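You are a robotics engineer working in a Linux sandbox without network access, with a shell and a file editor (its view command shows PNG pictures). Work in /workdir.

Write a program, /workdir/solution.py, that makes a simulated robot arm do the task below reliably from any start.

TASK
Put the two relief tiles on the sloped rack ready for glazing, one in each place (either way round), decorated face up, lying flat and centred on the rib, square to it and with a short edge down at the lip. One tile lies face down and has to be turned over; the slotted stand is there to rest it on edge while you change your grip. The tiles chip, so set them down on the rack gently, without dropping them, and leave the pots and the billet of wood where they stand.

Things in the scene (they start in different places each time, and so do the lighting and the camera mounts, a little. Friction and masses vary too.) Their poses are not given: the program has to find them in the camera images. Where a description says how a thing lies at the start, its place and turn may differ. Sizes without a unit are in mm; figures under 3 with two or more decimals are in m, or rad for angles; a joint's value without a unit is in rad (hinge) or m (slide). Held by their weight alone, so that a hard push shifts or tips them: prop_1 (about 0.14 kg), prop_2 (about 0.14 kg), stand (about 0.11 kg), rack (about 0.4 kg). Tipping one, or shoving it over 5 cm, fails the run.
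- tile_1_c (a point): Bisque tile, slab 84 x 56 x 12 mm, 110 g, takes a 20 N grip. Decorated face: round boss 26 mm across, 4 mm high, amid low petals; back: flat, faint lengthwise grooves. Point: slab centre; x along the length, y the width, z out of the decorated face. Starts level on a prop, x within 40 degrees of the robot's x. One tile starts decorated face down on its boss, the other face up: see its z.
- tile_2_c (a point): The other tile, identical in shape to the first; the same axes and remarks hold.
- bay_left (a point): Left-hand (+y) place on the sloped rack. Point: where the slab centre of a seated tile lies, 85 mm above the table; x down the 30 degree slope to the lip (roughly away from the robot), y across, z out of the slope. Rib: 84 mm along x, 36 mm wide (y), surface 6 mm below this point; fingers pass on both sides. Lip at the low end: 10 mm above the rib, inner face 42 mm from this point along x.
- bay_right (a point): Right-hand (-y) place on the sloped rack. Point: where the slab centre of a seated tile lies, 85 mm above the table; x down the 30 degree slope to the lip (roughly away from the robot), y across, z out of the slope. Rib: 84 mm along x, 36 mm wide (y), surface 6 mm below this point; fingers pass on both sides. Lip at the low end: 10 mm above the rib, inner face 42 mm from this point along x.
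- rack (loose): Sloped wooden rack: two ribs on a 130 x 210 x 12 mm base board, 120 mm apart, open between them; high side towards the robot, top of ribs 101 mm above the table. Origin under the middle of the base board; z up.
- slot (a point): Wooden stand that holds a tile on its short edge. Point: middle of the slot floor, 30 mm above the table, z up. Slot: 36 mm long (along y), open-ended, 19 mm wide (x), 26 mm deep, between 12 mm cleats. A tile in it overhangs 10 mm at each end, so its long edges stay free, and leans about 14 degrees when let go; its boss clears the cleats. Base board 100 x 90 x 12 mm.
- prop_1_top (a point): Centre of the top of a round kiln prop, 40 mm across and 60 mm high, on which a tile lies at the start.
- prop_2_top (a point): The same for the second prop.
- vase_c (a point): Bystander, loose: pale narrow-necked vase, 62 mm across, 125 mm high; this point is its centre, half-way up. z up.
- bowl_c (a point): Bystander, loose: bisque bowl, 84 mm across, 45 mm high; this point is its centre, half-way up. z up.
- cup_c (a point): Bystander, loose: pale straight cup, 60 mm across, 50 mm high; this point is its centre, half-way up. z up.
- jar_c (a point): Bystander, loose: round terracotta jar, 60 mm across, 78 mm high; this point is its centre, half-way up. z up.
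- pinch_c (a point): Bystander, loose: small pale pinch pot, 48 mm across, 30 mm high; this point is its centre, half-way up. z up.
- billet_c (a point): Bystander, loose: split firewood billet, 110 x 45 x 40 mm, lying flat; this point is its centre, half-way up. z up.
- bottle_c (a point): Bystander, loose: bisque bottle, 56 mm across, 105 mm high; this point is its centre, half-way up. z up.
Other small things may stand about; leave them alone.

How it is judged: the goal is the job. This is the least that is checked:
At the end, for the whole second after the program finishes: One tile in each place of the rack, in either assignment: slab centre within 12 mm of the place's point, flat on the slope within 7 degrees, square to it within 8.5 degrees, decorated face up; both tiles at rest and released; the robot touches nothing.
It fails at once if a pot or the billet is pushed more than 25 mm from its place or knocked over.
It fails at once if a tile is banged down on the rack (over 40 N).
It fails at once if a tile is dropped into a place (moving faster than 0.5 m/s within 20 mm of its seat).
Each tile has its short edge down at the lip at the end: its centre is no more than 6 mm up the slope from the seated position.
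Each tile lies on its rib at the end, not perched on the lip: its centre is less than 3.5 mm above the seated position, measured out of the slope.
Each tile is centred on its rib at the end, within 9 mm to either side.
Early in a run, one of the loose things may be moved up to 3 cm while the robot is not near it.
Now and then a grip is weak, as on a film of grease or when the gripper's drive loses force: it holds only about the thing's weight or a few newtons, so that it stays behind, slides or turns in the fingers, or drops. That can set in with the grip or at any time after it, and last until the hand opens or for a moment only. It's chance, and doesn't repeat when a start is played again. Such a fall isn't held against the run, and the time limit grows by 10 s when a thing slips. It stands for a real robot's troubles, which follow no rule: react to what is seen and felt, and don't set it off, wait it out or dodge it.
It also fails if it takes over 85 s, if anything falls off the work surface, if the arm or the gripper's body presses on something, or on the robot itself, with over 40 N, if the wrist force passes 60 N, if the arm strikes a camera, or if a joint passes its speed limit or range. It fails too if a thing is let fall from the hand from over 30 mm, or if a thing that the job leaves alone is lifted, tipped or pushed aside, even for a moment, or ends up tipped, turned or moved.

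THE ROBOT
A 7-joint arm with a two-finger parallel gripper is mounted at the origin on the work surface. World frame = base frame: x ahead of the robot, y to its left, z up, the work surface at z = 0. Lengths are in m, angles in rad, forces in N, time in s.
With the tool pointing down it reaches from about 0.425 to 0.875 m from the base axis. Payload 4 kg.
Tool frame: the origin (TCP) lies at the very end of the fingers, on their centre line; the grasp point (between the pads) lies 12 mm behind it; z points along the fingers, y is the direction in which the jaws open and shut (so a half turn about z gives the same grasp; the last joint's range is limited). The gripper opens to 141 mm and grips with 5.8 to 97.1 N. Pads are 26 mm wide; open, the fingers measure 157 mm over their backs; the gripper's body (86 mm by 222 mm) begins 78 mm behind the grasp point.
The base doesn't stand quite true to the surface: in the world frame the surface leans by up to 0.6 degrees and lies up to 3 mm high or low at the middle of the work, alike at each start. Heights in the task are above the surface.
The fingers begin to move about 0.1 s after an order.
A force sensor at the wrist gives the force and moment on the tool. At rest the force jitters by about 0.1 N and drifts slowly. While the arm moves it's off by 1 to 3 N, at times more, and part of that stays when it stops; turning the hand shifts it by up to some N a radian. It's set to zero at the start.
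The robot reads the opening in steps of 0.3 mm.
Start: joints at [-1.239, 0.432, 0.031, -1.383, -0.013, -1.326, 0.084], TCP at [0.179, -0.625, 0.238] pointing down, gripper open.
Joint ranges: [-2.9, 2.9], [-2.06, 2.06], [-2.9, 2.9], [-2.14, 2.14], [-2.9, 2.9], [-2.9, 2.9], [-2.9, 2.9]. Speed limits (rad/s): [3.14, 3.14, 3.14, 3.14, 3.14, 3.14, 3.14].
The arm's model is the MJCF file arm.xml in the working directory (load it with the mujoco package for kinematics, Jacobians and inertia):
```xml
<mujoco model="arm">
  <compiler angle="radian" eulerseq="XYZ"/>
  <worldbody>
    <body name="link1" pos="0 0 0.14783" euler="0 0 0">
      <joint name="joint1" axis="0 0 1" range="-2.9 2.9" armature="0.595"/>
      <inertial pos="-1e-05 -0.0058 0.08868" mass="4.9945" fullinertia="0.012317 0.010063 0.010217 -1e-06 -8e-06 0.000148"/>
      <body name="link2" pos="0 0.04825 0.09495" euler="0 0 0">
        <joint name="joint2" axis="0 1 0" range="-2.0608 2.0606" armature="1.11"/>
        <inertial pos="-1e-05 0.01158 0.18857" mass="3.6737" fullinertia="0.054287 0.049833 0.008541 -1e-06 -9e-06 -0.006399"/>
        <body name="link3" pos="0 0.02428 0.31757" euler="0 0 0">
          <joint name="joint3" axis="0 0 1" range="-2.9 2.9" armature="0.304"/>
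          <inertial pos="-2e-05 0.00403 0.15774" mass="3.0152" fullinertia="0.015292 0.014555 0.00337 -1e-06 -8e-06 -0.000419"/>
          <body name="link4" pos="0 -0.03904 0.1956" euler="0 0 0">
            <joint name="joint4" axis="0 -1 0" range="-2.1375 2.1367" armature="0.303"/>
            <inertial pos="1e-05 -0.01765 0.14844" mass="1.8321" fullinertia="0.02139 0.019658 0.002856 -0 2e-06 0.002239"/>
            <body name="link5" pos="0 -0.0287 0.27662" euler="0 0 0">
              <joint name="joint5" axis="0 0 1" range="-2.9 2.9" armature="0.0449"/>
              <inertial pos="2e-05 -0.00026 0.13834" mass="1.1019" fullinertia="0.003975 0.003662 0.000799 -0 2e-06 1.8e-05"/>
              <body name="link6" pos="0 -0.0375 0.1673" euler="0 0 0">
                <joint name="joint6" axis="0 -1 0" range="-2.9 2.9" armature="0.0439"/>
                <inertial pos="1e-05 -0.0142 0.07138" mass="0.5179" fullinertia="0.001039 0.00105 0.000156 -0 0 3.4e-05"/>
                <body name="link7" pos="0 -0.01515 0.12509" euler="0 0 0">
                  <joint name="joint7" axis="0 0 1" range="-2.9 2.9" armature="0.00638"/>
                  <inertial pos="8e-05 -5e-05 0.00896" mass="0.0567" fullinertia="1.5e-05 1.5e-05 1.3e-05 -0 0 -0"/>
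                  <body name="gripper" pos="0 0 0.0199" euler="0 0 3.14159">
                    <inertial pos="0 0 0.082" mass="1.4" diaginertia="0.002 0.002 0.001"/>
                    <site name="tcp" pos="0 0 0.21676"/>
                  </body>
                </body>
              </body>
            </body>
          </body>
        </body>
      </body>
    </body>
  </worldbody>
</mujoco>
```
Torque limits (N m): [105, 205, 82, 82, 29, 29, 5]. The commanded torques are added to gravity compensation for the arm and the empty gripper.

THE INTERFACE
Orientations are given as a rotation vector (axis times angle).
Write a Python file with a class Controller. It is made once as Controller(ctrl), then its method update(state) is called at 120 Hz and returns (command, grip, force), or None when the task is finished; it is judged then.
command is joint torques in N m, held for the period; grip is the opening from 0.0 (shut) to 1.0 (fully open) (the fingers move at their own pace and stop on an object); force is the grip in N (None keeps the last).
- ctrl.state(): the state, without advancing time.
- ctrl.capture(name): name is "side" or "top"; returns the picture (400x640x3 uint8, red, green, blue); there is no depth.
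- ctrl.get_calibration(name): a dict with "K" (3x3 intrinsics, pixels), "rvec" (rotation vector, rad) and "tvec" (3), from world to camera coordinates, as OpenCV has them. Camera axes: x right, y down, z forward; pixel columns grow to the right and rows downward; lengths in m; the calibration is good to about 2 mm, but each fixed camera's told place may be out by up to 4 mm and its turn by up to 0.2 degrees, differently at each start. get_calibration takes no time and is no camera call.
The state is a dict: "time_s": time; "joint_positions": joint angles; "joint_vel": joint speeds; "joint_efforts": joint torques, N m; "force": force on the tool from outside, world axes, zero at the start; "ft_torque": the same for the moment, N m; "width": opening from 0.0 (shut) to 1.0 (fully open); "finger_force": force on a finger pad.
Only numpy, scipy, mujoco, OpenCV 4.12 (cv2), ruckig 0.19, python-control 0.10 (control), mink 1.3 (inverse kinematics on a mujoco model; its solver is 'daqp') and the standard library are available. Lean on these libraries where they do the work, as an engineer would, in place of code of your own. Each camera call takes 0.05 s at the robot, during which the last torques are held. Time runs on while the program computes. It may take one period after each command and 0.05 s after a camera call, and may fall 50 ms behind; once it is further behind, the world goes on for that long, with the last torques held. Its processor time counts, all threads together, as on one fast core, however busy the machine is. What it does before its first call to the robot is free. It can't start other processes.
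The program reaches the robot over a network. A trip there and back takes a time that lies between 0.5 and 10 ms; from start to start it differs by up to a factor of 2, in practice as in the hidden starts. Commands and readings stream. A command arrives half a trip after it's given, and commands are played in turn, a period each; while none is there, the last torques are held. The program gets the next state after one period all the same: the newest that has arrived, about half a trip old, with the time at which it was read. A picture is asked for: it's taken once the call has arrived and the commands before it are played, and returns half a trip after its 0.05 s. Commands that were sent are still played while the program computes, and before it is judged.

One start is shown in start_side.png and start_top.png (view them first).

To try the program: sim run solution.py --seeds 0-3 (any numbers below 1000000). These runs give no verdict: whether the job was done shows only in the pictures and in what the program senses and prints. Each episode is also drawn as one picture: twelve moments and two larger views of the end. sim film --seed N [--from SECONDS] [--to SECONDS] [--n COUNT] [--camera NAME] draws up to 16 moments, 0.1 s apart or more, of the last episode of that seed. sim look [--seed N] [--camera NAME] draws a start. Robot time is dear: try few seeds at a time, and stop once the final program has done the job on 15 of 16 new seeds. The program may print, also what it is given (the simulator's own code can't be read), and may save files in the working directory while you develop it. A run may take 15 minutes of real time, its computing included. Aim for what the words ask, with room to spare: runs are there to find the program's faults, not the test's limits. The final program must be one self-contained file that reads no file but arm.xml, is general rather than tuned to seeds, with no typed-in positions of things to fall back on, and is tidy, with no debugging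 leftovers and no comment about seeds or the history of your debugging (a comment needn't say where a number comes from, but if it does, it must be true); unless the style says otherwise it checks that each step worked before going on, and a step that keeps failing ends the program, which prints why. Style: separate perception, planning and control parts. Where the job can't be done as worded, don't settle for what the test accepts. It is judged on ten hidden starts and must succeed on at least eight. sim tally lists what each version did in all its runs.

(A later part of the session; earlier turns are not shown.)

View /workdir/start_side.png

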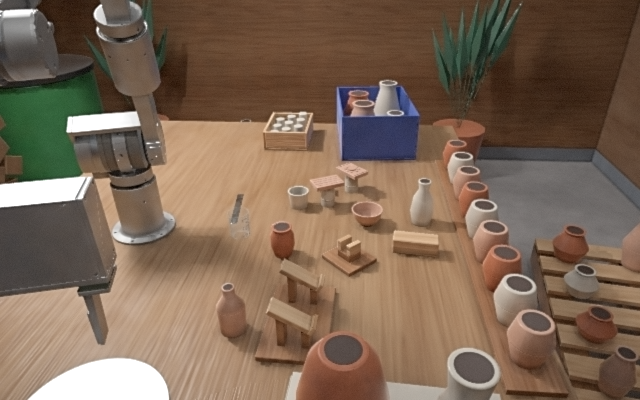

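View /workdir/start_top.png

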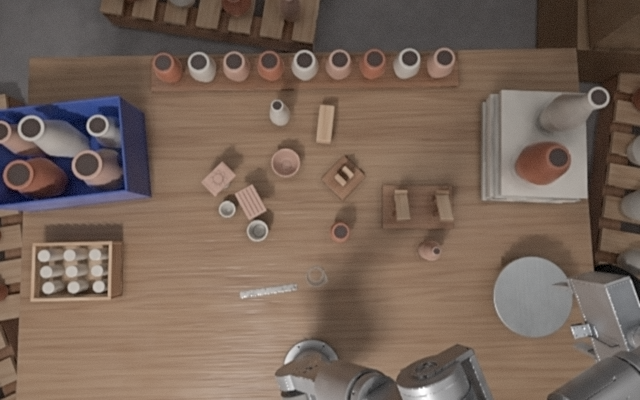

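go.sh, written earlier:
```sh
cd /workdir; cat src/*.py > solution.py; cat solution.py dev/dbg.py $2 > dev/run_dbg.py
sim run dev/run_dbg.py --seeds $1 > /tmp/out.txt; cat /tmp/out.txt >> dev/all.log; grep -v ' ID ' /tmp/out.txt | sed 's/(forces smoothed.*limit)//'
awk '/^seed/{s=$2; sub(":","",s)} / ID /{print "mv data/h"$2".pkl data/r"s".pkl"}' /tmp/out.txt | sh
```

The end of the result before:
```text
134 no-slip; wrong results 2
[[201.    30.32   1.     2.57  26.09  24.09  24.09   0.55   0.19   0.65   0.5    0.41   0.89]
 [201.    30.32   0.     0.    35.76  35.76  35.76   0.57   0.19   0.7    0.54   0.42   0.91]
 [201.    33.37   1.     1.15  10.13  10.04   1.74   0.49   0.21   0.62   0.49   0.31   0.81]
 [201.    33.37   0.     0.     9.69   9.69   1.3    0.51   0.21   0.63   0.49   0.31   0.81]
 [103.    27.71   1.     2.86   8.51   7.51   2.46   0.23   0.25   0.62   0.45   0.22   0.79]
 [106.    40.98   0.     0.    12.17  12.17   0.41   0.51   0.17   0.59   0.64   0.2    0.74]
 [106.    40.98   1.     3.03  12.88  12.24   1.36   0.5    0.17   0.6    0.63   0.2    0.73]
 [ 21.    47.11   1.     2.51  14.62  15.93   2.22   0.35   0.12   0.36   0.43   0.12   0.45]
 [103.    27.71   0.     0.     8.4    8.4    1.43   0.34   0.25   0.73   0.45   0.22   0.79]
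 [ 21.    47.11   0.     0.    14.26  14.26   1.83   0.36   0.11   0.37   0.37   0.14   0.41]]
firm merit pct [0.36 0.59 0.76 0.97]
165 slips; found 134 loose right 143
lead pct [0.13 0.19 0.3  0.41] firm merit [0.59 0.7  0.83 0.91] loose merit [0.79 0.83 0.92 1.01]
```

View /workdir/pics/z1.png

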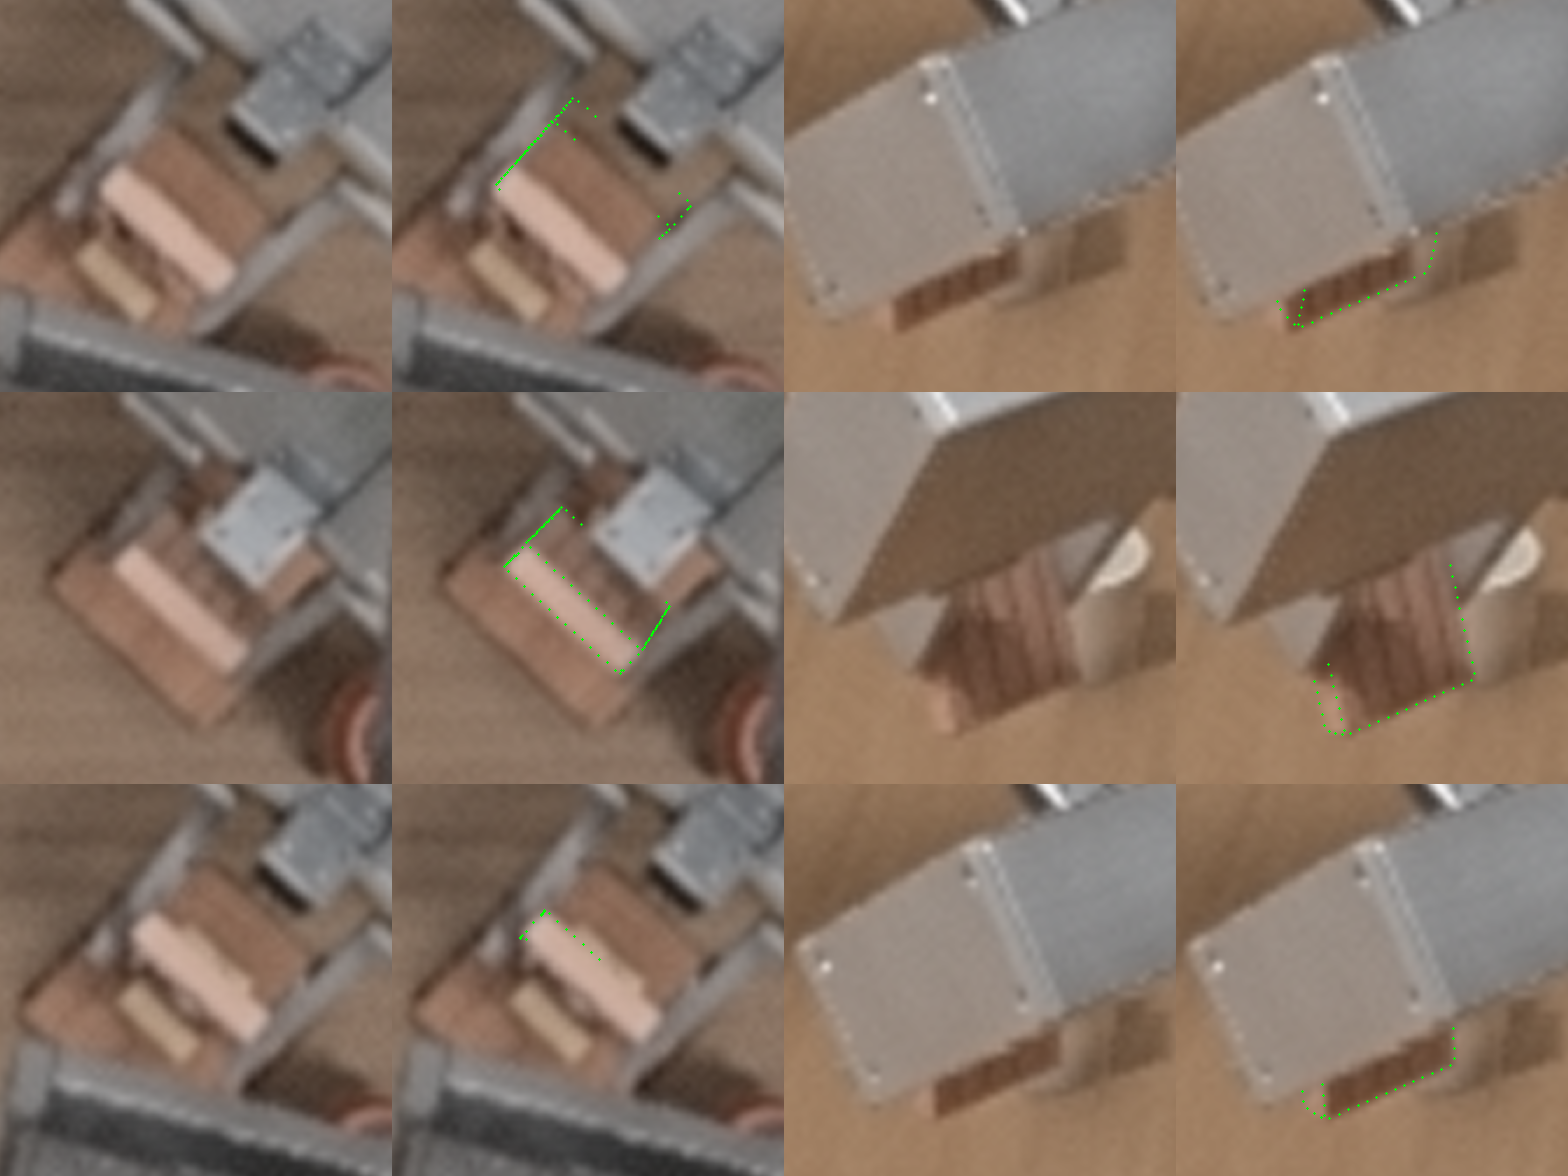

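```bash
cd /workdir; cat > dev/a1.py <<'E'
from v import *
L,pics,cams=pickle.load(open('data/r201.pkl','rb'));ims=[]
for t in (30.3,48.6):
  p=min(pics,key=lambda p:abs(p['state']['time_s']-t))
  for v in views(p,cams):
    im=cv2.resize(v.im[:,:,::-1].astype(np.uint8),None,fx=1.5,fy=1.5,interpolation=cv2.INTER_CUBIC)
    T=arm.tool_pose(p['state']['joint_positions'])
    for i,b in enumerate(v.robot_boxes):
        h=hidden(apply(T,-PAD_DEPTH*UP)[None],v.camera.eye,[b])[0]
        if h: print(t,i,len(v.robot_boxes),b.half)
        cv2.polylines(im,[cv2.convexHull((v.camera.project(corners(b))*1.5).astype(np.int32))],True,(0,0,255) if h else (0,255,0))
    ims.append(im)
cv2.imwrite('pics/z1.png',grid(ims,2))
E
python dev/a1.py; python - <<'E'
import numpy as np
A=np.vstack([np.load(f'/tmp/h{i}.npy') for i in range(4)])
for ds in(-1,0,.05,.1):
 for m in (0,1):
  seen=np.minimum(A[:,8],A[:,11]) if m else A[:,11]
  acc=(A[:,12]-.003*A[:,4]>np.maximum(A[:,9]+.08+np.maximum(0,.4-seen),.45))&(A[:,10]>A[:,7]+ds)
  print(ds,m,'false',(acc&(A[:,2]<2)&(A[:,5]>7)).sum(),'true',(acc&(A[:,3]>9)&(A[:,5]<6)).sum(),'wrong',(acc&(A[:,3]>9)&(A[:,5]>6)).sum())
E
```

View /workdir/pics/z1.png

```text
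30.3 12 20 [0.06  0.068 0.06 ]
30.3 0 20 [0.027 0.111 0.055]
30.3 2 20 [0.028 0.082 0.011]
30.3 5 20 [0.018 0.009 0.02 ]
-1 0 false 2 true 133 wrong 14
-1 1 false 0 true 131 wrong 13
0 0 false 0 true 133 wrong 14
0 1 false 0 true 131 wrong 13
0.05 0 false 0 true 132 wrong 14
0.05 1 false 0 true 130 wrong 13
0.1 0 false 0 true 132 wrong 14
0.1 1 false 0 true 130 wrong 13
```

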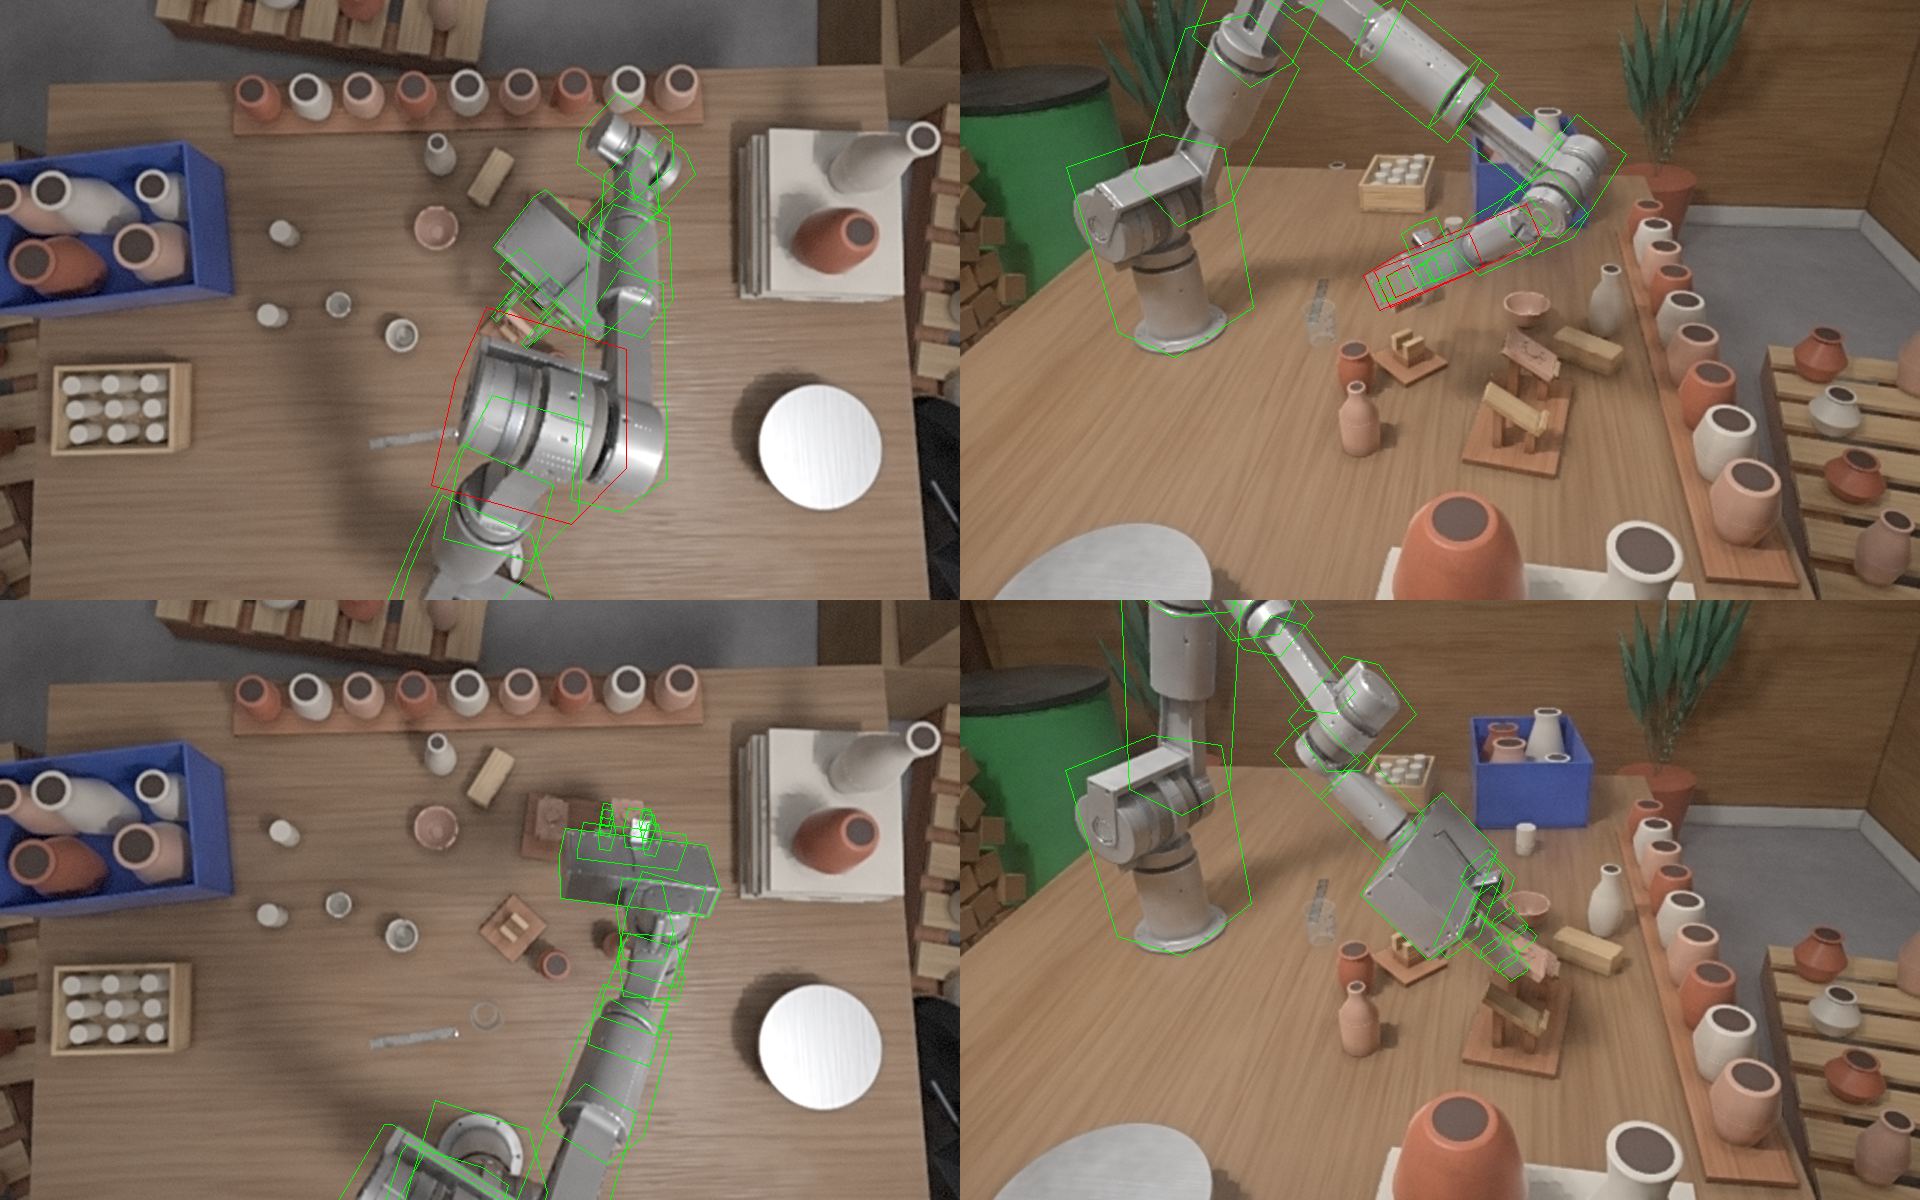

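```bash
cd /workdir; PYTHONPATH=dev python - <<'E'
from ed import *
sub(C,'''    lead = 0.08 + max(0, 0.4 - loose.seen)
    found = loose if credit(loose) > max(credit(firm) + lead, CREDIBLE) else firm
''','''    lead = 0.08 + max(0, 0.4 - min(loose.seen, firm.seen))
    shifted = loose.score > firm.score + 0.1 and credit(loose) > max(credit(firm) + lead, CREDIBLE)
    found = loose if shifted else firm
''')
E
cat src/*.py > solution.py; awk 'length>120' solution.py; md5sum solution.py
sim run solution.py --seeds 300-307 | sed 's/(forces smoothed.*limit)//' | tee dev/final3.log
```

```text
60e8490ca7395d9189e4d3675b3805e3  solution.py
seed 300: ran (52.68 s, 2.35 s of it while the program computed)
  peaks : {'wrist_N': 3.83, 'joint_speed': 0.45}
  printed:
    5.1 s: rack moved
    37.9 s: the grip on tile 2 is weak
    51.2 s: tile 1 is seated: -6.4 mm up the slope, 0.7 mm off centre, 0.7 degrees off square
    51.2 s: tile 2 is seated: -4.4 mm up the slope, 0.1 mm off centre, 0.1 degrees off square
seed 301: ran (54.73 s, 2.83 s of it while the program computed)
  peaks : {'wrist_N': 4.83, 'joint_speed': 0.6}
  printed:
    5.1 s: rack moved
    53.2 s: tile 1 is seated: -1.1 mm up the slope, 0.3 mm off centre, 0.6 degrees off square
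    53.2 s: tile 2 is seated: -1.5 mm up the slope, 0.3 mm off centre, 0.6 degrees off square
seed 302: ran (65.77 s, 4.21 s of it while the program computed)
  peaks : {'wrist_N': 4.54, 'joint_speed': 0.72}
  printed:
    5.2 s: rack moved
    64.2 s: tile 1 is seated: -1.8 mm up the slope, 0.0 mm off centre, 1.0 degrees off square
    64.2 s: tile 2 is seated: -1.0 mm up the slope, 0.5 mm off centre, 0.6 degrees off square
seed 303: ran (52.76 s, 2.53 s of it while the program computed)
  peaks : {'wrist_N': 4.45, 'joint_speed': 0.6}
  printed:
    5.2 s: rack, bottle moved
    51.2 s: tile 1 is seated: -1.2 mm up the slope, 0.2 mm off centre, 1.0 degrees off square
    51.2 s: tile 2 is seated: -0.5 mm up the slope, 0.9 mm off centre, 0.2 degrees off square
seed 304: ran (53.64 s, 2.67 s of it while the program computed)
  peaks : {'wrist_N': 4.07, 'joint_speed': 0.75}
  printed:
    5.1 s: rack moved
    52.1 s: tile 1 is seated: -0.2 mm up the slope, 1.1 mm off centre, 0.0 degrees off square
    52.1 s: tile 2 is seated: -1.8 mm up the slope, 1.4 mm off centre, 1.6 degrees off square
seed 305: ran (53.5 s, 2.31 s of it while the program computed)
  peaks : {'wrist_N': 3.55, 'joint_speed': 0.75}
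  printed:
    5.1 s: rack moved
    23.4 s: the grip on tile 1 is weak
    52.0 s: tile 1 is seated: -0.5 mm up the slope, 0.4 mm off centre, 1.0 degrees off square
    52.0 s: tile 2 is seated: -0.9 mm up the slope, 0.7 mm off centre, 0.0 degrees off square
seed 306: ran (54.63 s, 3.15 s of it while the program computed)
  peaks : {'wrist_N': 3.87, 'joint_speed': 0.74}
  printed:
    5.2 s: rack moved
    53.1 s: tile 1 is seated: -1.8 mm up the slope, 1.7 mm off centre, 1.3 degrees off square
    53.1 s: tile 2 is seated: -0.3 mm up the slope, 0.3 mm off centre, 0.2 degrees off square
seed 307: ran (50.53 s, 2.35 s of it while the program computed)
  peaks : {'wrist_N': 4.08, 'joint_speed': 0.75}
  printed:
    5.0 s: rack moved
    49.0 s: tile 1 is seated: -0.6 mm up the slope, 0.6 mm off centre, 0.2 degrees off square
    49.0 s: tile 2 is seated: -0.6 mm up the slope, 0.4 mm off centre, 0.1 degrees off square
seed 300 drawn, picture: /workdir/pics/film_146_300.png
seed 301 drawn, picture: /workdir/pics/film_146_301.png
seed 302 drawn, picture: /workdir/pics/film_146_302.png
seed 303 drawn, picture: /workdir/pics/film_146_303.png
seed 304 drawn, picture: /workdir/pics/film_146_304.png
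seed 305 drawn, picture: /workdir/pics/film_146_305.png
seed 306 drawn, picture: /workdir/pics/film_146_306.png
seed 307 drawn, picture: /workdir/pics/film_146_307.png
8 run
```

```bash
cd /workdir; sim film --seed 303 --from 0 --to 6 --n 4 --camera top; sh dev/go.sh 300,303; python dev/sc2.py 300:60 303:60; python dev/moved.py 300 303
```

View /workdir/pics/z1.png

```text
picture: /workdir/pics/part_2_303.png
seed 300: ran (51.74 s, 3.14 s of it while the program computed)
  peaks : {'wrist_N': 4.43, 'joint_speed': 0.45}
  printed:
    5.2  MOVED rack [-9. 13. -0.]
    5.2 s: rack moved
    5.2 plan tile 1 ('rack', 0) [8, 22] 0.0 0.0
    10.9  held [ 0.1  0.  -0.6] [ 0.  -0.1  0. ] 0.46 0.50 0.7
    13.2  held [0.3 0.  2.6] [0.  0.4 0. ] 0.54 0.49 2.9
    17.8   lower_into_bay [ 2.5 -0.4  0.9] [-0.  -0.  -0.2] Fmax 4.2 end 4.2
    19.5  inbay [ 5.8 -0.4  0. ] [-0.   0.  -1.4] 0.39 0.59
    19.5 plan tile 2 ('stand', 0) [67, 23] 0.1 0.3
    25.0  held [ 1.1  0.  -0.2] [0. 0. 0.] 0.59 0.18 1.1
    28.3  held [ 0.1 -0.  -2.1] [0. 0. 0.] 0.41 0.38 2.1
    31.9   lower_straight [-2.1 -0.6  1.8] [ 0.  -0.2 -0. ] Fmax 5.1 end 5.0
    33.7  inslot [0.  0.  1.5] [0.1 0.2 0. ] 0.52 0.42
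    33.7 plan tile 2 ('rack', 1) [38, 23] 0.0 0.1
    40.0  held [-1.1  0.  -0.5] [-0.  -0.1 -0. ] 0.58 0.34 1.3
    42.2  held [-1.  -0.  -1.4] [-0.   0.2  0. ] 0.37 0.34 1.9
    46.7   lower_into_bay [ 0.9 -0.3  0.9] [-0.1  0.   0. ] Fmax 3.0 end 1.2
    48.4  inbay [2.7 0.6 0. ] [-0.   0.  -0.2] 0.58 0.63
    50.2  inbay [ 4.8 -0.6  0. ] [-0.   0.  -0.8] 0.56 1.00
    50.2  inbay [ 3.2 -0.2  0. ] [-0.   0.  -0.5] 0.62 1.00
    50.2 s: tile 1 is seated: -4.8 mm up the slope, 0.6 mm off centre, 0.8 degrees off square
    50.2 s: tile 2 is seated: -3.2 mm up the slope, 0.2 mm off centre, 0.5 degrees off square
    FINAL tile 1 [ 4.8 -0.6  0. ] [-0.   0.  -0.8] 0.39
    FINAL tile 2 [ 3.2 -0.2  0. ] [-0.   0.  -0.5] 0.58
    shifted {'rack': 15.8} minscore 0.39 table [ 0.   0.  -0.4] [-0.5 -0.   0. ]
seed 303: ran (53.72 s, 3.2 s of it while the program computed)
  peaks : {'wrist_N': 4.64, 'joint_speed': 0.6}
  printed:
    5.2  MOVED rack [25.7 15.   0. ]
    5.2  MOVED bottle [2.8 3.4 0. ]
    5.2 s: rack, bottle moved
    5.2 plan tile 1 ('rack', 0) [8, 22] 0.0 0.0
    10.8  held [-1.9  0.  -0.1] [ 0.  -0.1 -0. ] 0.64 0.53 2.0
    13.2  held [ 0.5 -0.   0.3] [ 0.  -0.1  0. ] 0.56 0.36 0.6
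    17.7   lower_into_bay [ 1.9 -0.5  1.1] [ 0.  -0.1 -0.3] Fmax 4.0 end 3.9
    19.4  inbay [1.4 0.  0. ] [ 0.  -0.  -1.5] 0.58 0.46
    19.4 plan tile 2 ('stand', 1) [45, 45] 0.0 0.1
    25.4  held [0.2 0.  1.6] [-0.  0.  0.] 0.32 0.43 1.6
    28.4  held [ 0.4 -0.  -2.2] [0. 0. 0.] 0.48 0.76 2.3
    31.6   lower_straight [-0.8  0.5  0.1] [-0.  -0.1  0.1] Fmax 5.3 end 4.6
    33.3  inslot [ 0.  -0.  -0.3] [ 0.2  0.3 -0. ] 0.40 0.91
    33.3 plan tile 2 ('rack', 1) [15, 45] 0.4 0.5
    39.1  held [-0.2  0.   0.7] [-0.  -0.1  0. ] 0.55 0.14 0.7
    43.7  held [ 1. -0.  0.] [ 0.  -0.2  0. ] 0.53 0.47 1.0
    48.6   lower_into_bay [ 1.4 -0.6  1. ] [-0. -0. -0.] Fmax 4.2 end 1.4
    50.3  inbay [ 1.5 -1.7  0. ] [ 0.  -0.   0.9] 0.59 0.29
    52.2  inbay [ 1.2 -0.3  0. ] [-0.   0.  -0.7] 0.62 1.00
    52.2  inbay [ 0.8 -1.   0. ] [ 0.   0.  -0.5] 0.62 0.70
    52.2 s: tile 1 is seated: -1.2 mm up the slope, 0.3 mm off centre, 0.7 degrees off square
    52.2 s: tile 2 is seated: -0.8 mm up the slope, 1.0 mm off centre, 0.5 degrees off square
    FINAL tile 1 [ 1.2 -0.3  0. ] [-0.   0.  -0.7] 0.58
    FINAL tile 2 [ 0.8 -1.   0. ] [ 0.   0.  -0.5] 0.59
    shifted {'rack': 29.7, 'bottle': 4.4} minscore 0.53 table [0.  0.  0.5] [-0.4 -0.1  0. ]
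seed 300 drawn, picture: /workdir/pics/film_148_300.png
seed 303 drawn, picture: /workdir/pics/film_148_303.png
2 run
300 [(5, array([ 553.9, -287.4,    2.2]), np.float64(11.5)), (7, array([ 544.9, -274.4,    2.2]), np.float64(10.7)), (50, array([ 544.9, -274.4,    2.2]), np.float64(10.7))]
303 [(5, array([ 510.5, -372.3,    4.1]), np.float64(-4.4)), (7, array([ 536.2, -357.2,    4.2]), np.float64(-4.2)), (52, array([ 536.2, -357.2,    4.2]), np.float64(-4.2))]
300 50.2 bow 0.7 cup 0.1 jar 0.2 vas 0.1 pin 0.3 bot 0.6 bil 0.3 sta 0.3
303 52.2 bow 0.2 cup 0.1 jar 0.3 vas 0.0 pin 0.2 bot 4.4 bil 0.2 sta 0.2
```

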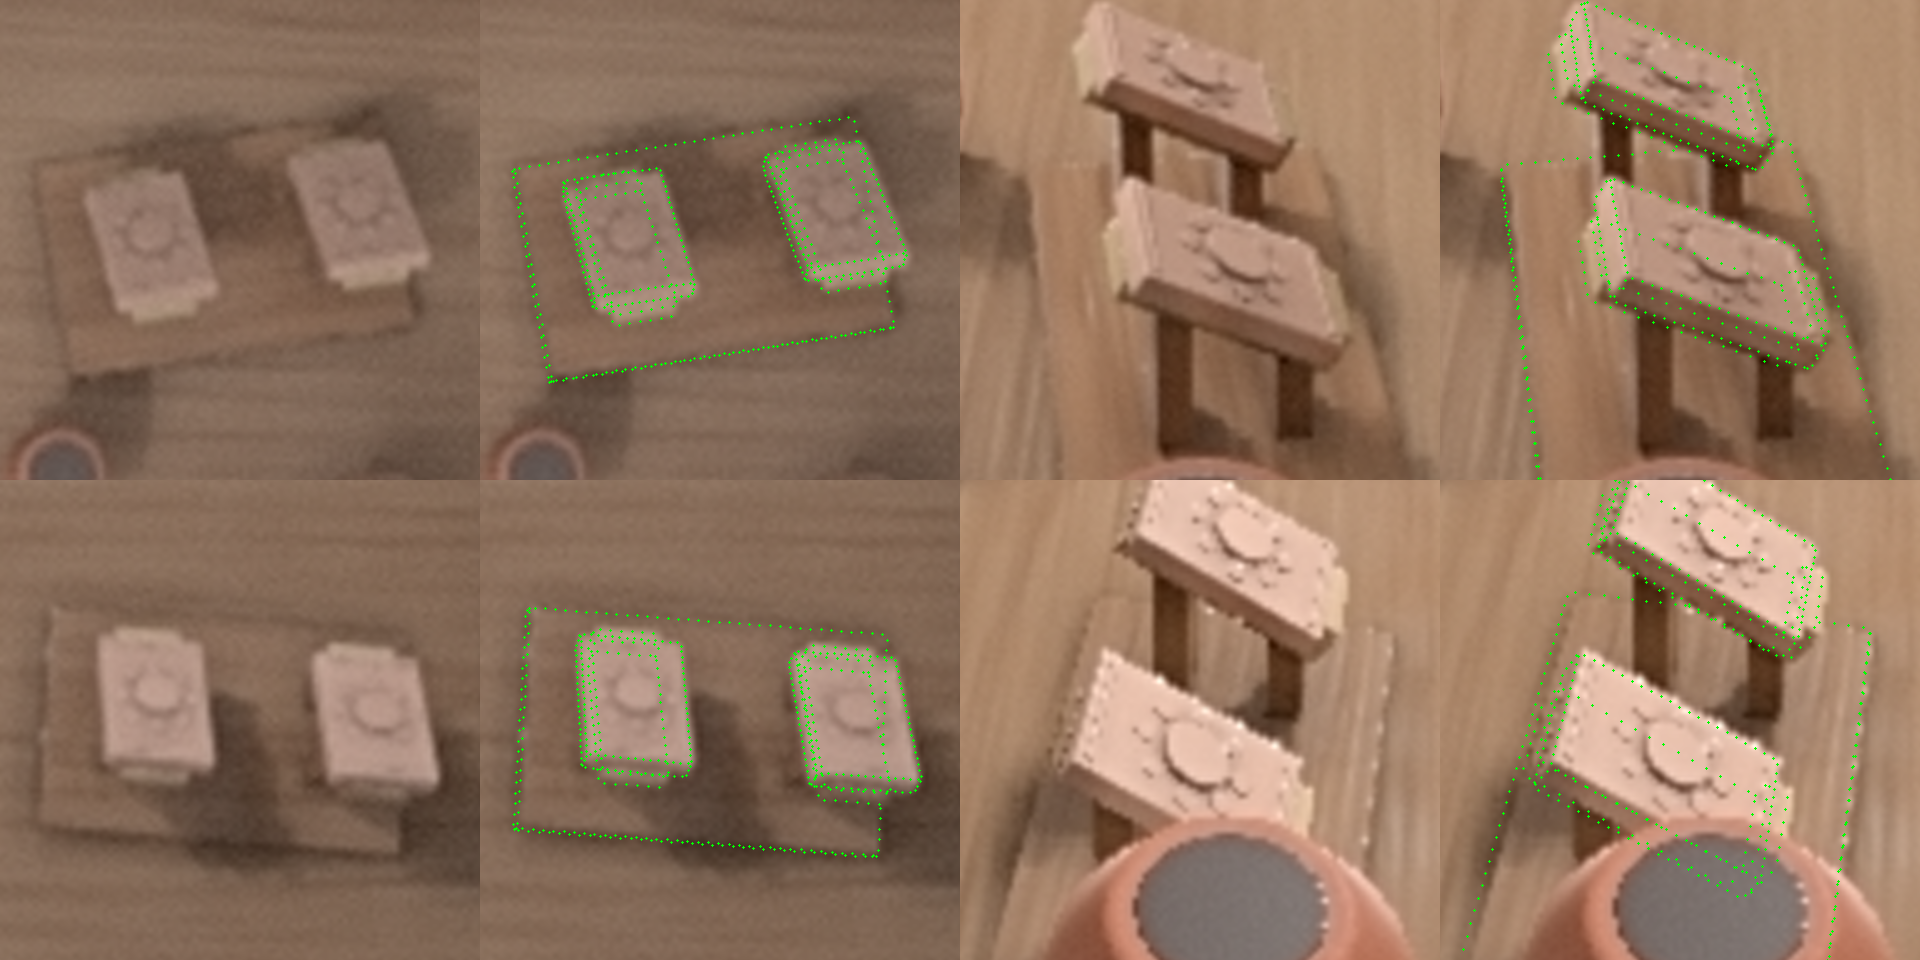

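```bash
cd /workdir; cat > dev/b1.py <<'E'
from v import *
L,pics,cams=pickle.load(open('data/r303.pkl','rb'));c=pics[4]['poses']['bottle'][:3,3]+.05*UP
cv2.imwrite('pics/z1.png',grid([crop(views(p,cams)[k],[],c,40,5) for k in(0,1) for p in (pics[0],pics[1],pics[2],pics[-1])],4))
W=L[L[:,0]<5.3];print('lowest TCP',min(arm.tool_pose(q)[2,3] for q in W[:,8:15]),'max F',np.linalg.norm(W[:,15:18],axis=1).max())
for k in(0,1):
    v=views(pics[0],cams)[k];x,y=v.camera.project(c+.02*UP).astype(int);n=('top','side')[k]
    for p in (pics[2],pics[-1]):
        r=cv2.matchTemplate(p[n][0][y-19:y+19,x-17:x+17],pics[0][n][0][y-14:y+14,x-12:x+12],cv2.TM_CCOEFF_NORMED);print(n,np.array(np.unravel_index(r.argmax(),r.shape))-5,r.max())
E
python dev/b1.py
```

View /workdir/pics/z1.png

```text
lowest TCP 0.18978045908854613 max F 5.0853528486544946
top [0 0] 0.9813464
top [0 0] 0.9862188
side [0 0] 0.9919494
side [0 0] 0.984959
```

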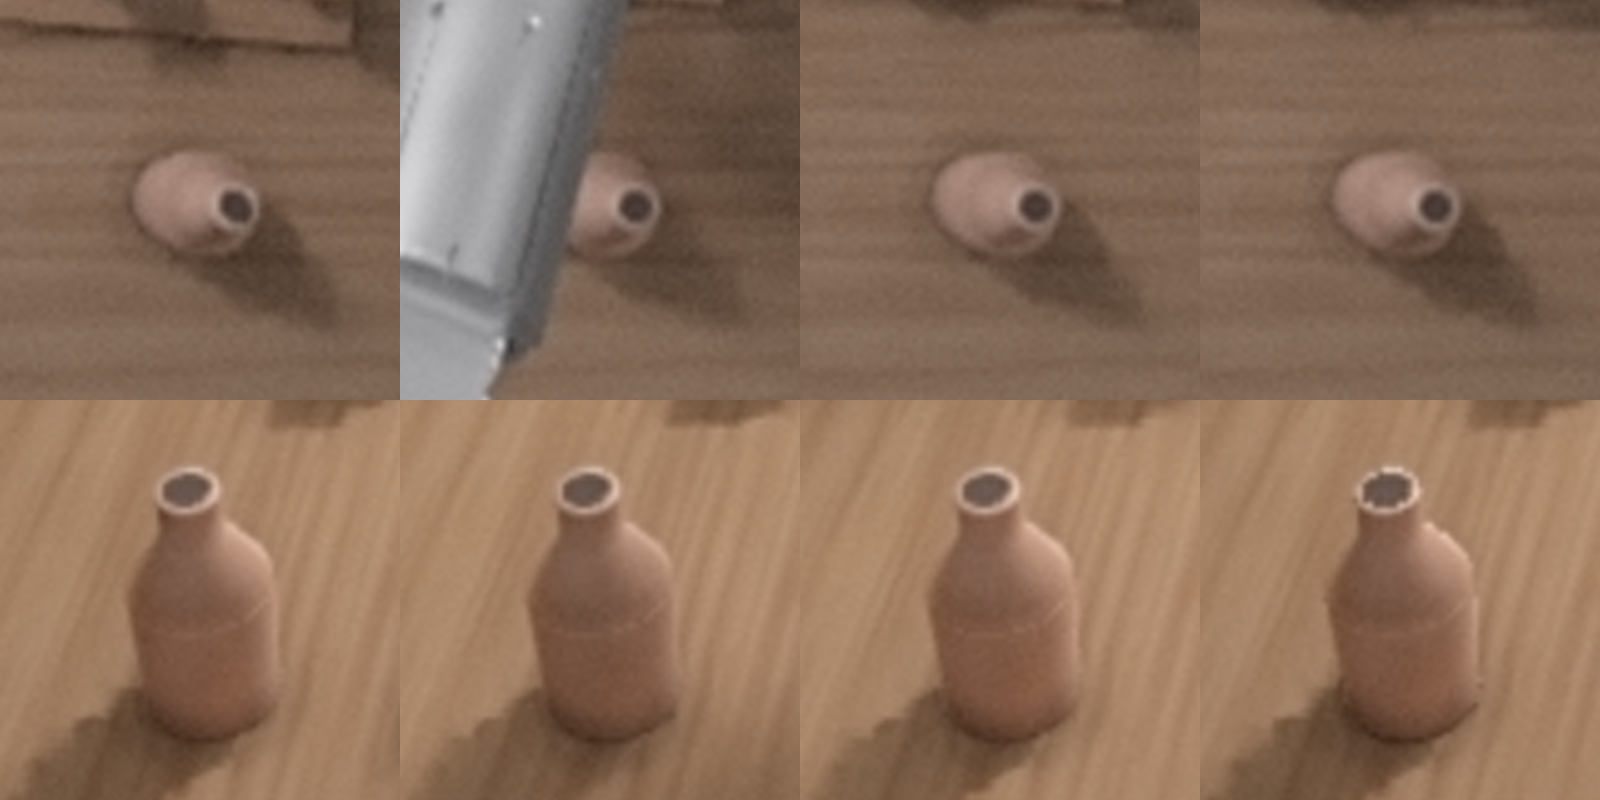

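```bash
cd /workdir; md5sum solution.py; sim run solution.py --seeds 308-315 | sed 's/(forces smoothed.*limit)//' | tee -a dev/final3.log
python - <<'E'
import cv2,re,numpy as np
ims=[]
for f in re.findall(r'/workdir/pics/\S+png',open('dev/final3.log').read()):
    im=cv2.resize(cv2.imread(f)[825:1075,790:1090],None,fx=1.6,fy=1.6,interpolation=cv2.INTER_CUBIC);cv2.putText(im,f[-7:-4],(5,20),0,.6,(0,255,0));ims.append(im)
cv2.imwrite('pics/z1.png',np.vstack([np.hstack(ims[i:i+4]) for i in range(0,16,4)]))
E
```

View /workdir/pics/z1.png

```text
60e8490ca7395d9189e4d3675b3805e3  solution.py
seed 308: ran (55.46 s, 3.01 s of it while the program computed)
  peaks : {'wrist_N': 4.41, 'joint_speed': 0.58}
  printed:
    5.0 s: rack moved
    54.0 s: tile 1 is seated: -1.7 mm up the slope, 0.3 mm off centre, 0.7 degrees off square
    54.0 s: tile 2 is seated: -3.2 mm up the slope, 1.5 mm off centre, 1.0 degrees off square
seed 309: ran (56.3 s, 3.02 s of it while the program computed)
  peaks : {'wrist_N': 4.2, 'joint_speed': 0.5}
  printed:
    5.2 s: rack moved
    40.3 s: the grip on tile 1 is weak
    54.8 s: tile 1 is seated: -0.6 mm up the slope, 1.0 mm off centre, 0.2 degrees off square
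    54.8 s: tile 2 is seated: -2.1 mm up the slope, 0.9 mm off centre, 0.6 degrees off square
seed 310: ran (54.17 s, 3.02 s of it while the program computed)
  peaks : {'wrist_N': 3.6, 'joint_speed': 0.69}
  printed:
    5.2 s: rack moved
    52.7 s: tile 1 is seated: -1.5 mm up the slope, 0.1 mm off centre, 0.0 degrees off square
    52.7 s: tile 2 is seated: -1.0 mm up the slope, 0.6 mm off centre, 0.4 degrees off square
seed 311: ran (51.36 s, 2.82 s of it while the program computed)
  peaks : {'wrist_N': 4.29, 'joint_speed': 0.75}
  printed:
    5.3 s: rack moved
    49.8 s: tile 1 is seated: -0.0 mm up the slope, 0.4 mm off centre, 0.0 degrees off square
    49.8 s: tile 2 is seated: -0.8 mm up the slope, 0.4 mm off centre, 0.3 degrees off square
seed 312: ran (51.79 s, 2.75 s of it while the program computed)
  peaks : {'wrist_N': 3.84, 'joint_speed': 0.74}
  printed:
    5.0 s: rack moved
    50.3 s: tile 1 is seated: -0.3 mm up the slope, 0.8 mm off centre, 0.7 degrees off square
    50.3 s: tile 2 is seated: -2.3 mm up the slope, 0.6 mm off centre, 0.2 degrees off square
seed 313: ran (50.53 s, 2.3 s of it while the program computed)
  peaks : {'wrist_N': 4.71, 'joint_speed': 0.38}
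  printed:
    5.1 s: rack moved
    49.0 s: tile 1 is seated: 3.0 mm up the slope, 0.3 mm off centre, 0.7 degrees off square
    49.0 s: tile 2 is seated: -0.3 mm up the slope, 1.2 mm off centre, 0.3 degrees off square
seed 314: ran (56.98 s, 2.77 s of it while the program computed)
  peaks : {'wrist_N': 4.37, 'joint_speed': 0.41}
  printed:
    5.2 s: rack moved
    55.5 s: tile 1 is seated: -0.6 mm up the slope, 0.7 mm off centre, 1.3 degrees off square
    55.5 s: tile 2 is seated: -0.8 mm up the slope, 1.1 mm off centre, 1.3 degrees off square
seed 315: ran (50.4 s, 2.04 s of it while the program computed)
  peaks : {'wrist_N': 4.69, 'joint_speed': 0.74}
  printed:
    5.0 s: rack moved
    48.9 s: tile 1 is seated: 0.6 mm up the slope, 0.3 mm off centre, 0.8 degrees off square
    48.9 s: tile 2 is seated: -0.1 mm up the slope, 0.3 mm off centre, 0.9 degrees off square
seed 308 drawn, picture: /workdir/pics/film_156_308.png
seed 309 drawn, picture: /workdir/pics/film_156_309.png
seed 310 drawn, picture: /workdir/pics/film_156_310.png
seed 311 drawn, picture: /workdir/pics/film_156_311.png
seed 312 drawn, picture: /workdir/pics/film_156_312.png
seed 313 drawn, picture: /workdir/pics/film_156_313.png
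seed 314 drawn, picture: /workdir/pics/film_156_314.png
seed 315 drawn, picture: /workdir/pics/film_156_315.png
8 run
```

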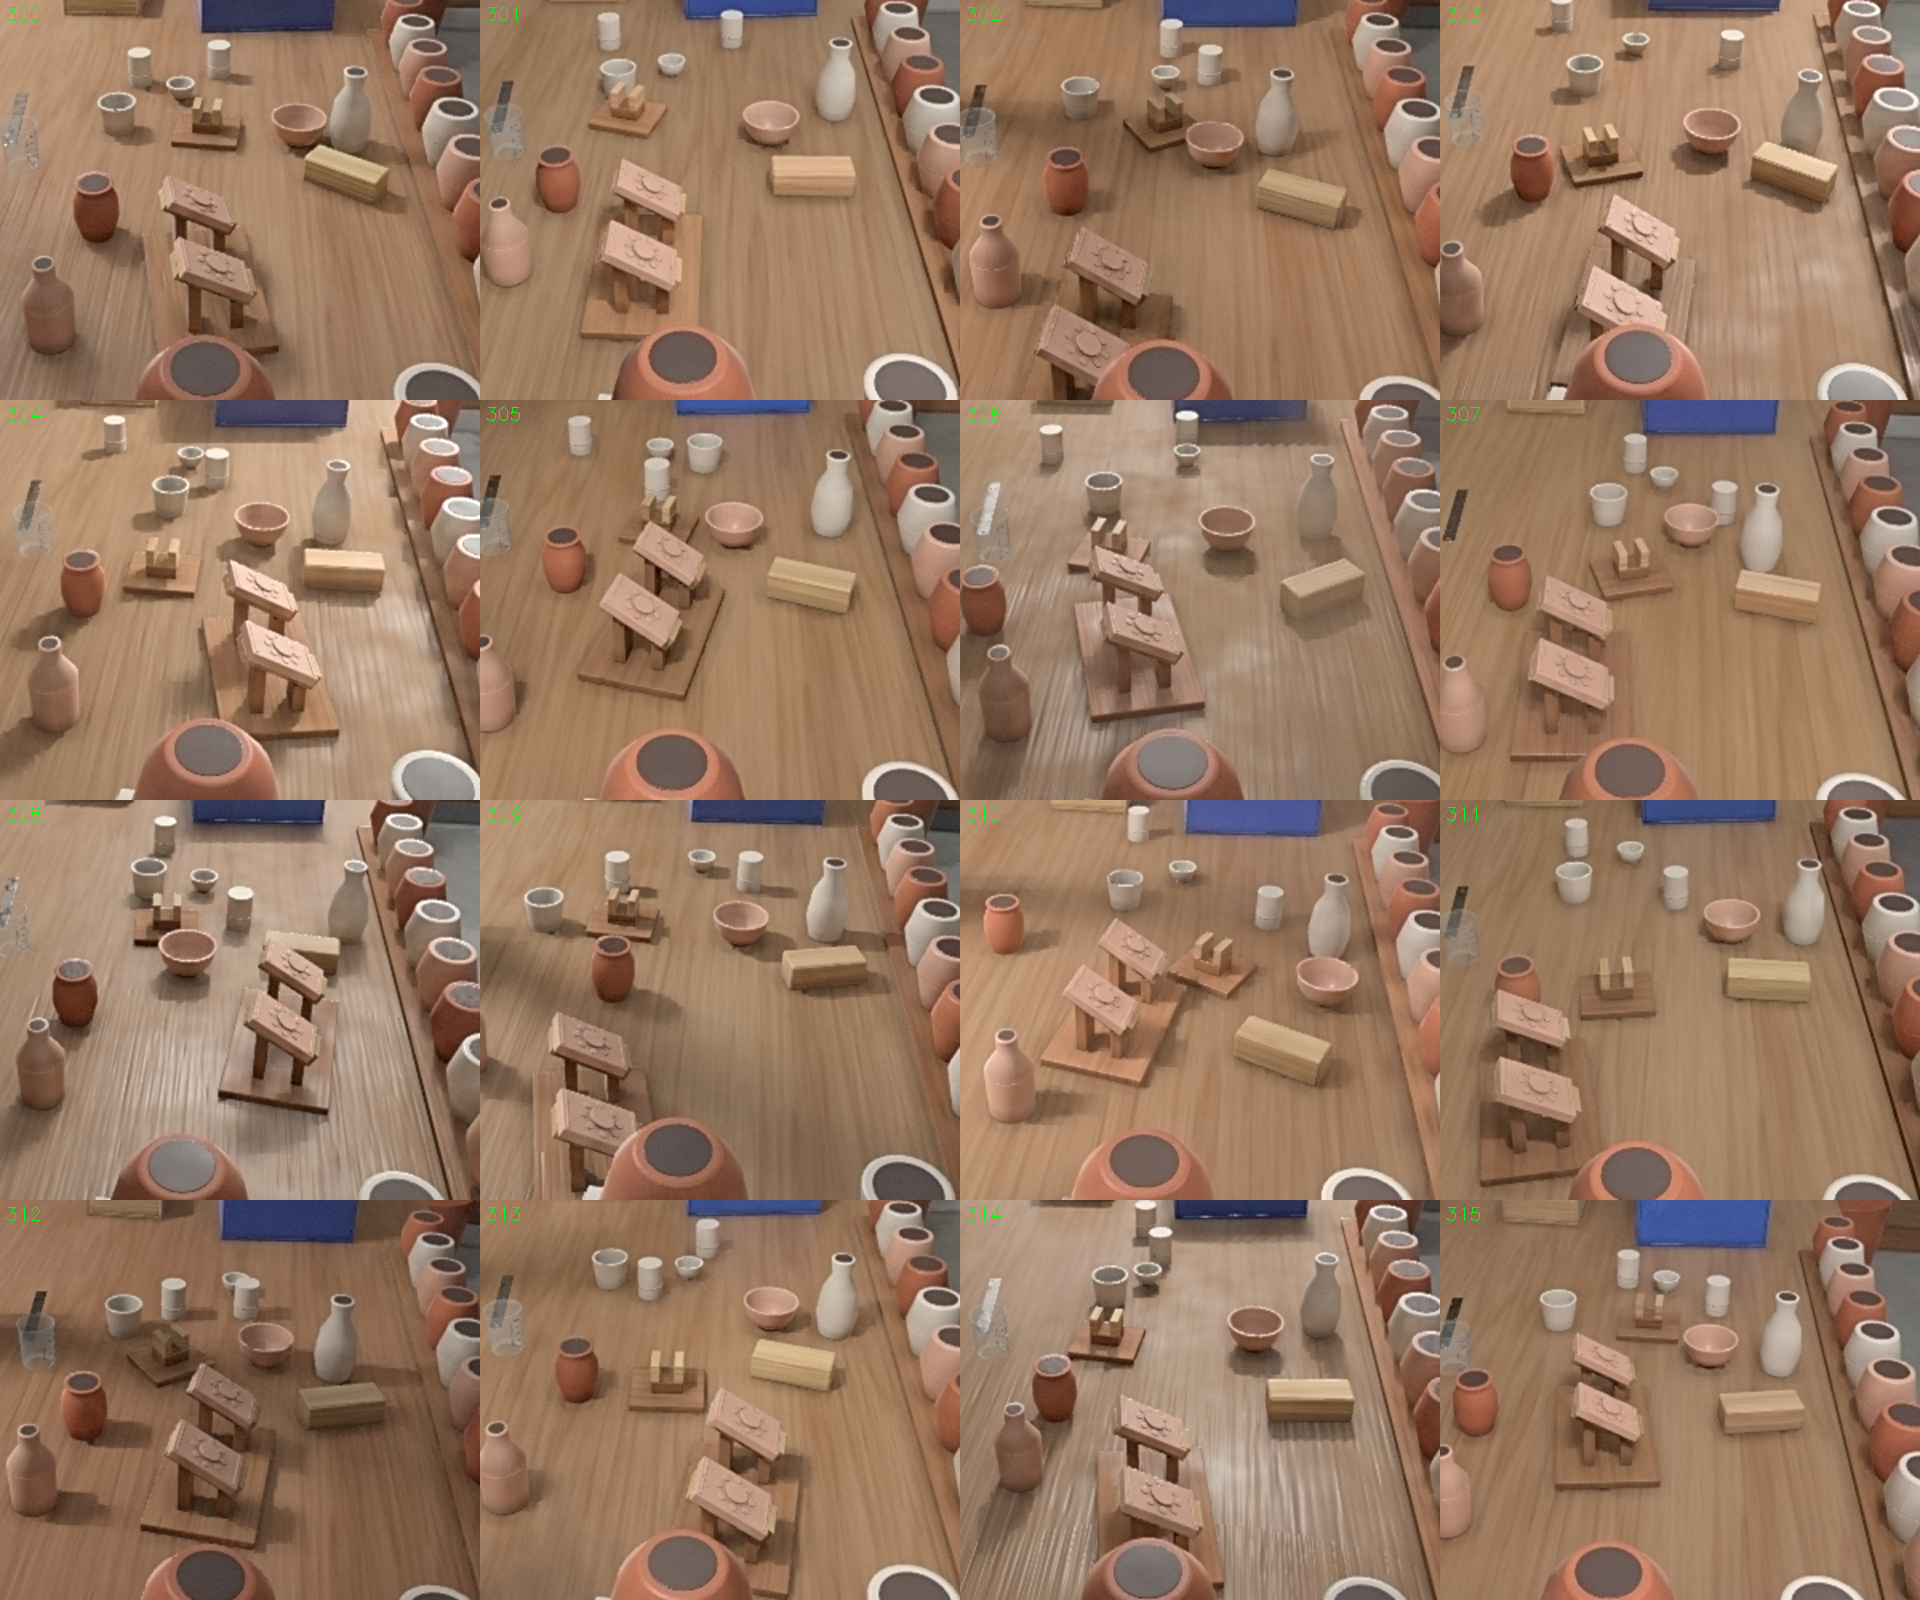

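```bash
cd /workdir; md5sum solution.py; wc -l solution.py; grep -n -i -E 'debug|pickle|todo|[^._]open\(|print\(|from_file|from_xml' solution.py; sim tally | tail -40
```

```text
60e8490ca7395d9189e4d3675b3805e3  solution.py
1450 solution.py
653:        self.model = mujoco.MjModel.from_xml_path("arm.xml")
721:        spec = mujoco.MjSpec.from_file("arm.xml")
975:        self.model = mujoco.MjModel.from_xml_path("arm.xml")
1133:    def open(self, opening):
1180:            print(f"Giving up: {failure}.")
1208:        print(f"{self.robot.state['time_s']:.1f} s: {message}")
versions 1-6: 100 runs
version 7, dev/run_dbg.py: 4 runs, on seeds 5,11,21,25; peak wrist force 5 N, highest fall 0 mm, largest shift of a thing to be left alone 0 mm
version 8, dev/run_dbg.py: 4 runs, on seeds 40-43; peak wrist force 10 N, highest fall 62 mm, largest shift of a thing to be left alone 43 mm
version 9, dev/run_dbg.py: 4 runs, on seeds 43-46; peak wrist force 9 N, highest fall 68 mm, largest shift of a thing to be left alone 27 mm
version 10, dev/run_dbg.py: 3 runs, on seeds 44,46-47; peak wrist force 6 N, highest fall 62 mm, largest shift of a thing to be left alone 8 mm
version 11, dev/run_dbg.py: 1 runs, on seeds 15; peak wrist force 7 N, highest fall 0 mm, largest shift of a thing to be left alone 0 mm
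version 12, solution.py: 8 runs, on seeds 100-107; peak wrist force 8 N, highest fall 0 mm, largest shift of a thing to be left alone 0 mm
version 13, dev/run_dbg.py: 1 runs, on seeds 106; peak wrist force 6 N, highest fall 0 mm, largest shift of a thing to be left alone 0 mm
version 14, dev/run_dbg.py: 4 runs, on seeds 102-103,106-107; peak wrist force 5 N, highest fall 0 mm, largest shift of a thing to be left alone 0 mm
version 15, solution.py: 8 runs, on seeds 200-207; peak wrist force 5 N, highest fall 1 mm, largest shift of a thing to be left alone 1 mm
version 16, dev/run_dbg.py: 1 runs, on seeds 201; peak wrist force 5 N, highest fall 0 mm, largest shift of a thing to be left alone 0 mm
version 17, solution.py as it stands: 16 runs, on seeds 300-315; peak wrist force 5 N, highest fall 0 mm, largest shift of a thing to be left alone 0 mm
version 18, dev/run_dbg.py: 2 runs, on seeds 300,303; peak wrist force 5 N, highest fall 0 mm, largest shift of a thing to be left alone 0 mm
```

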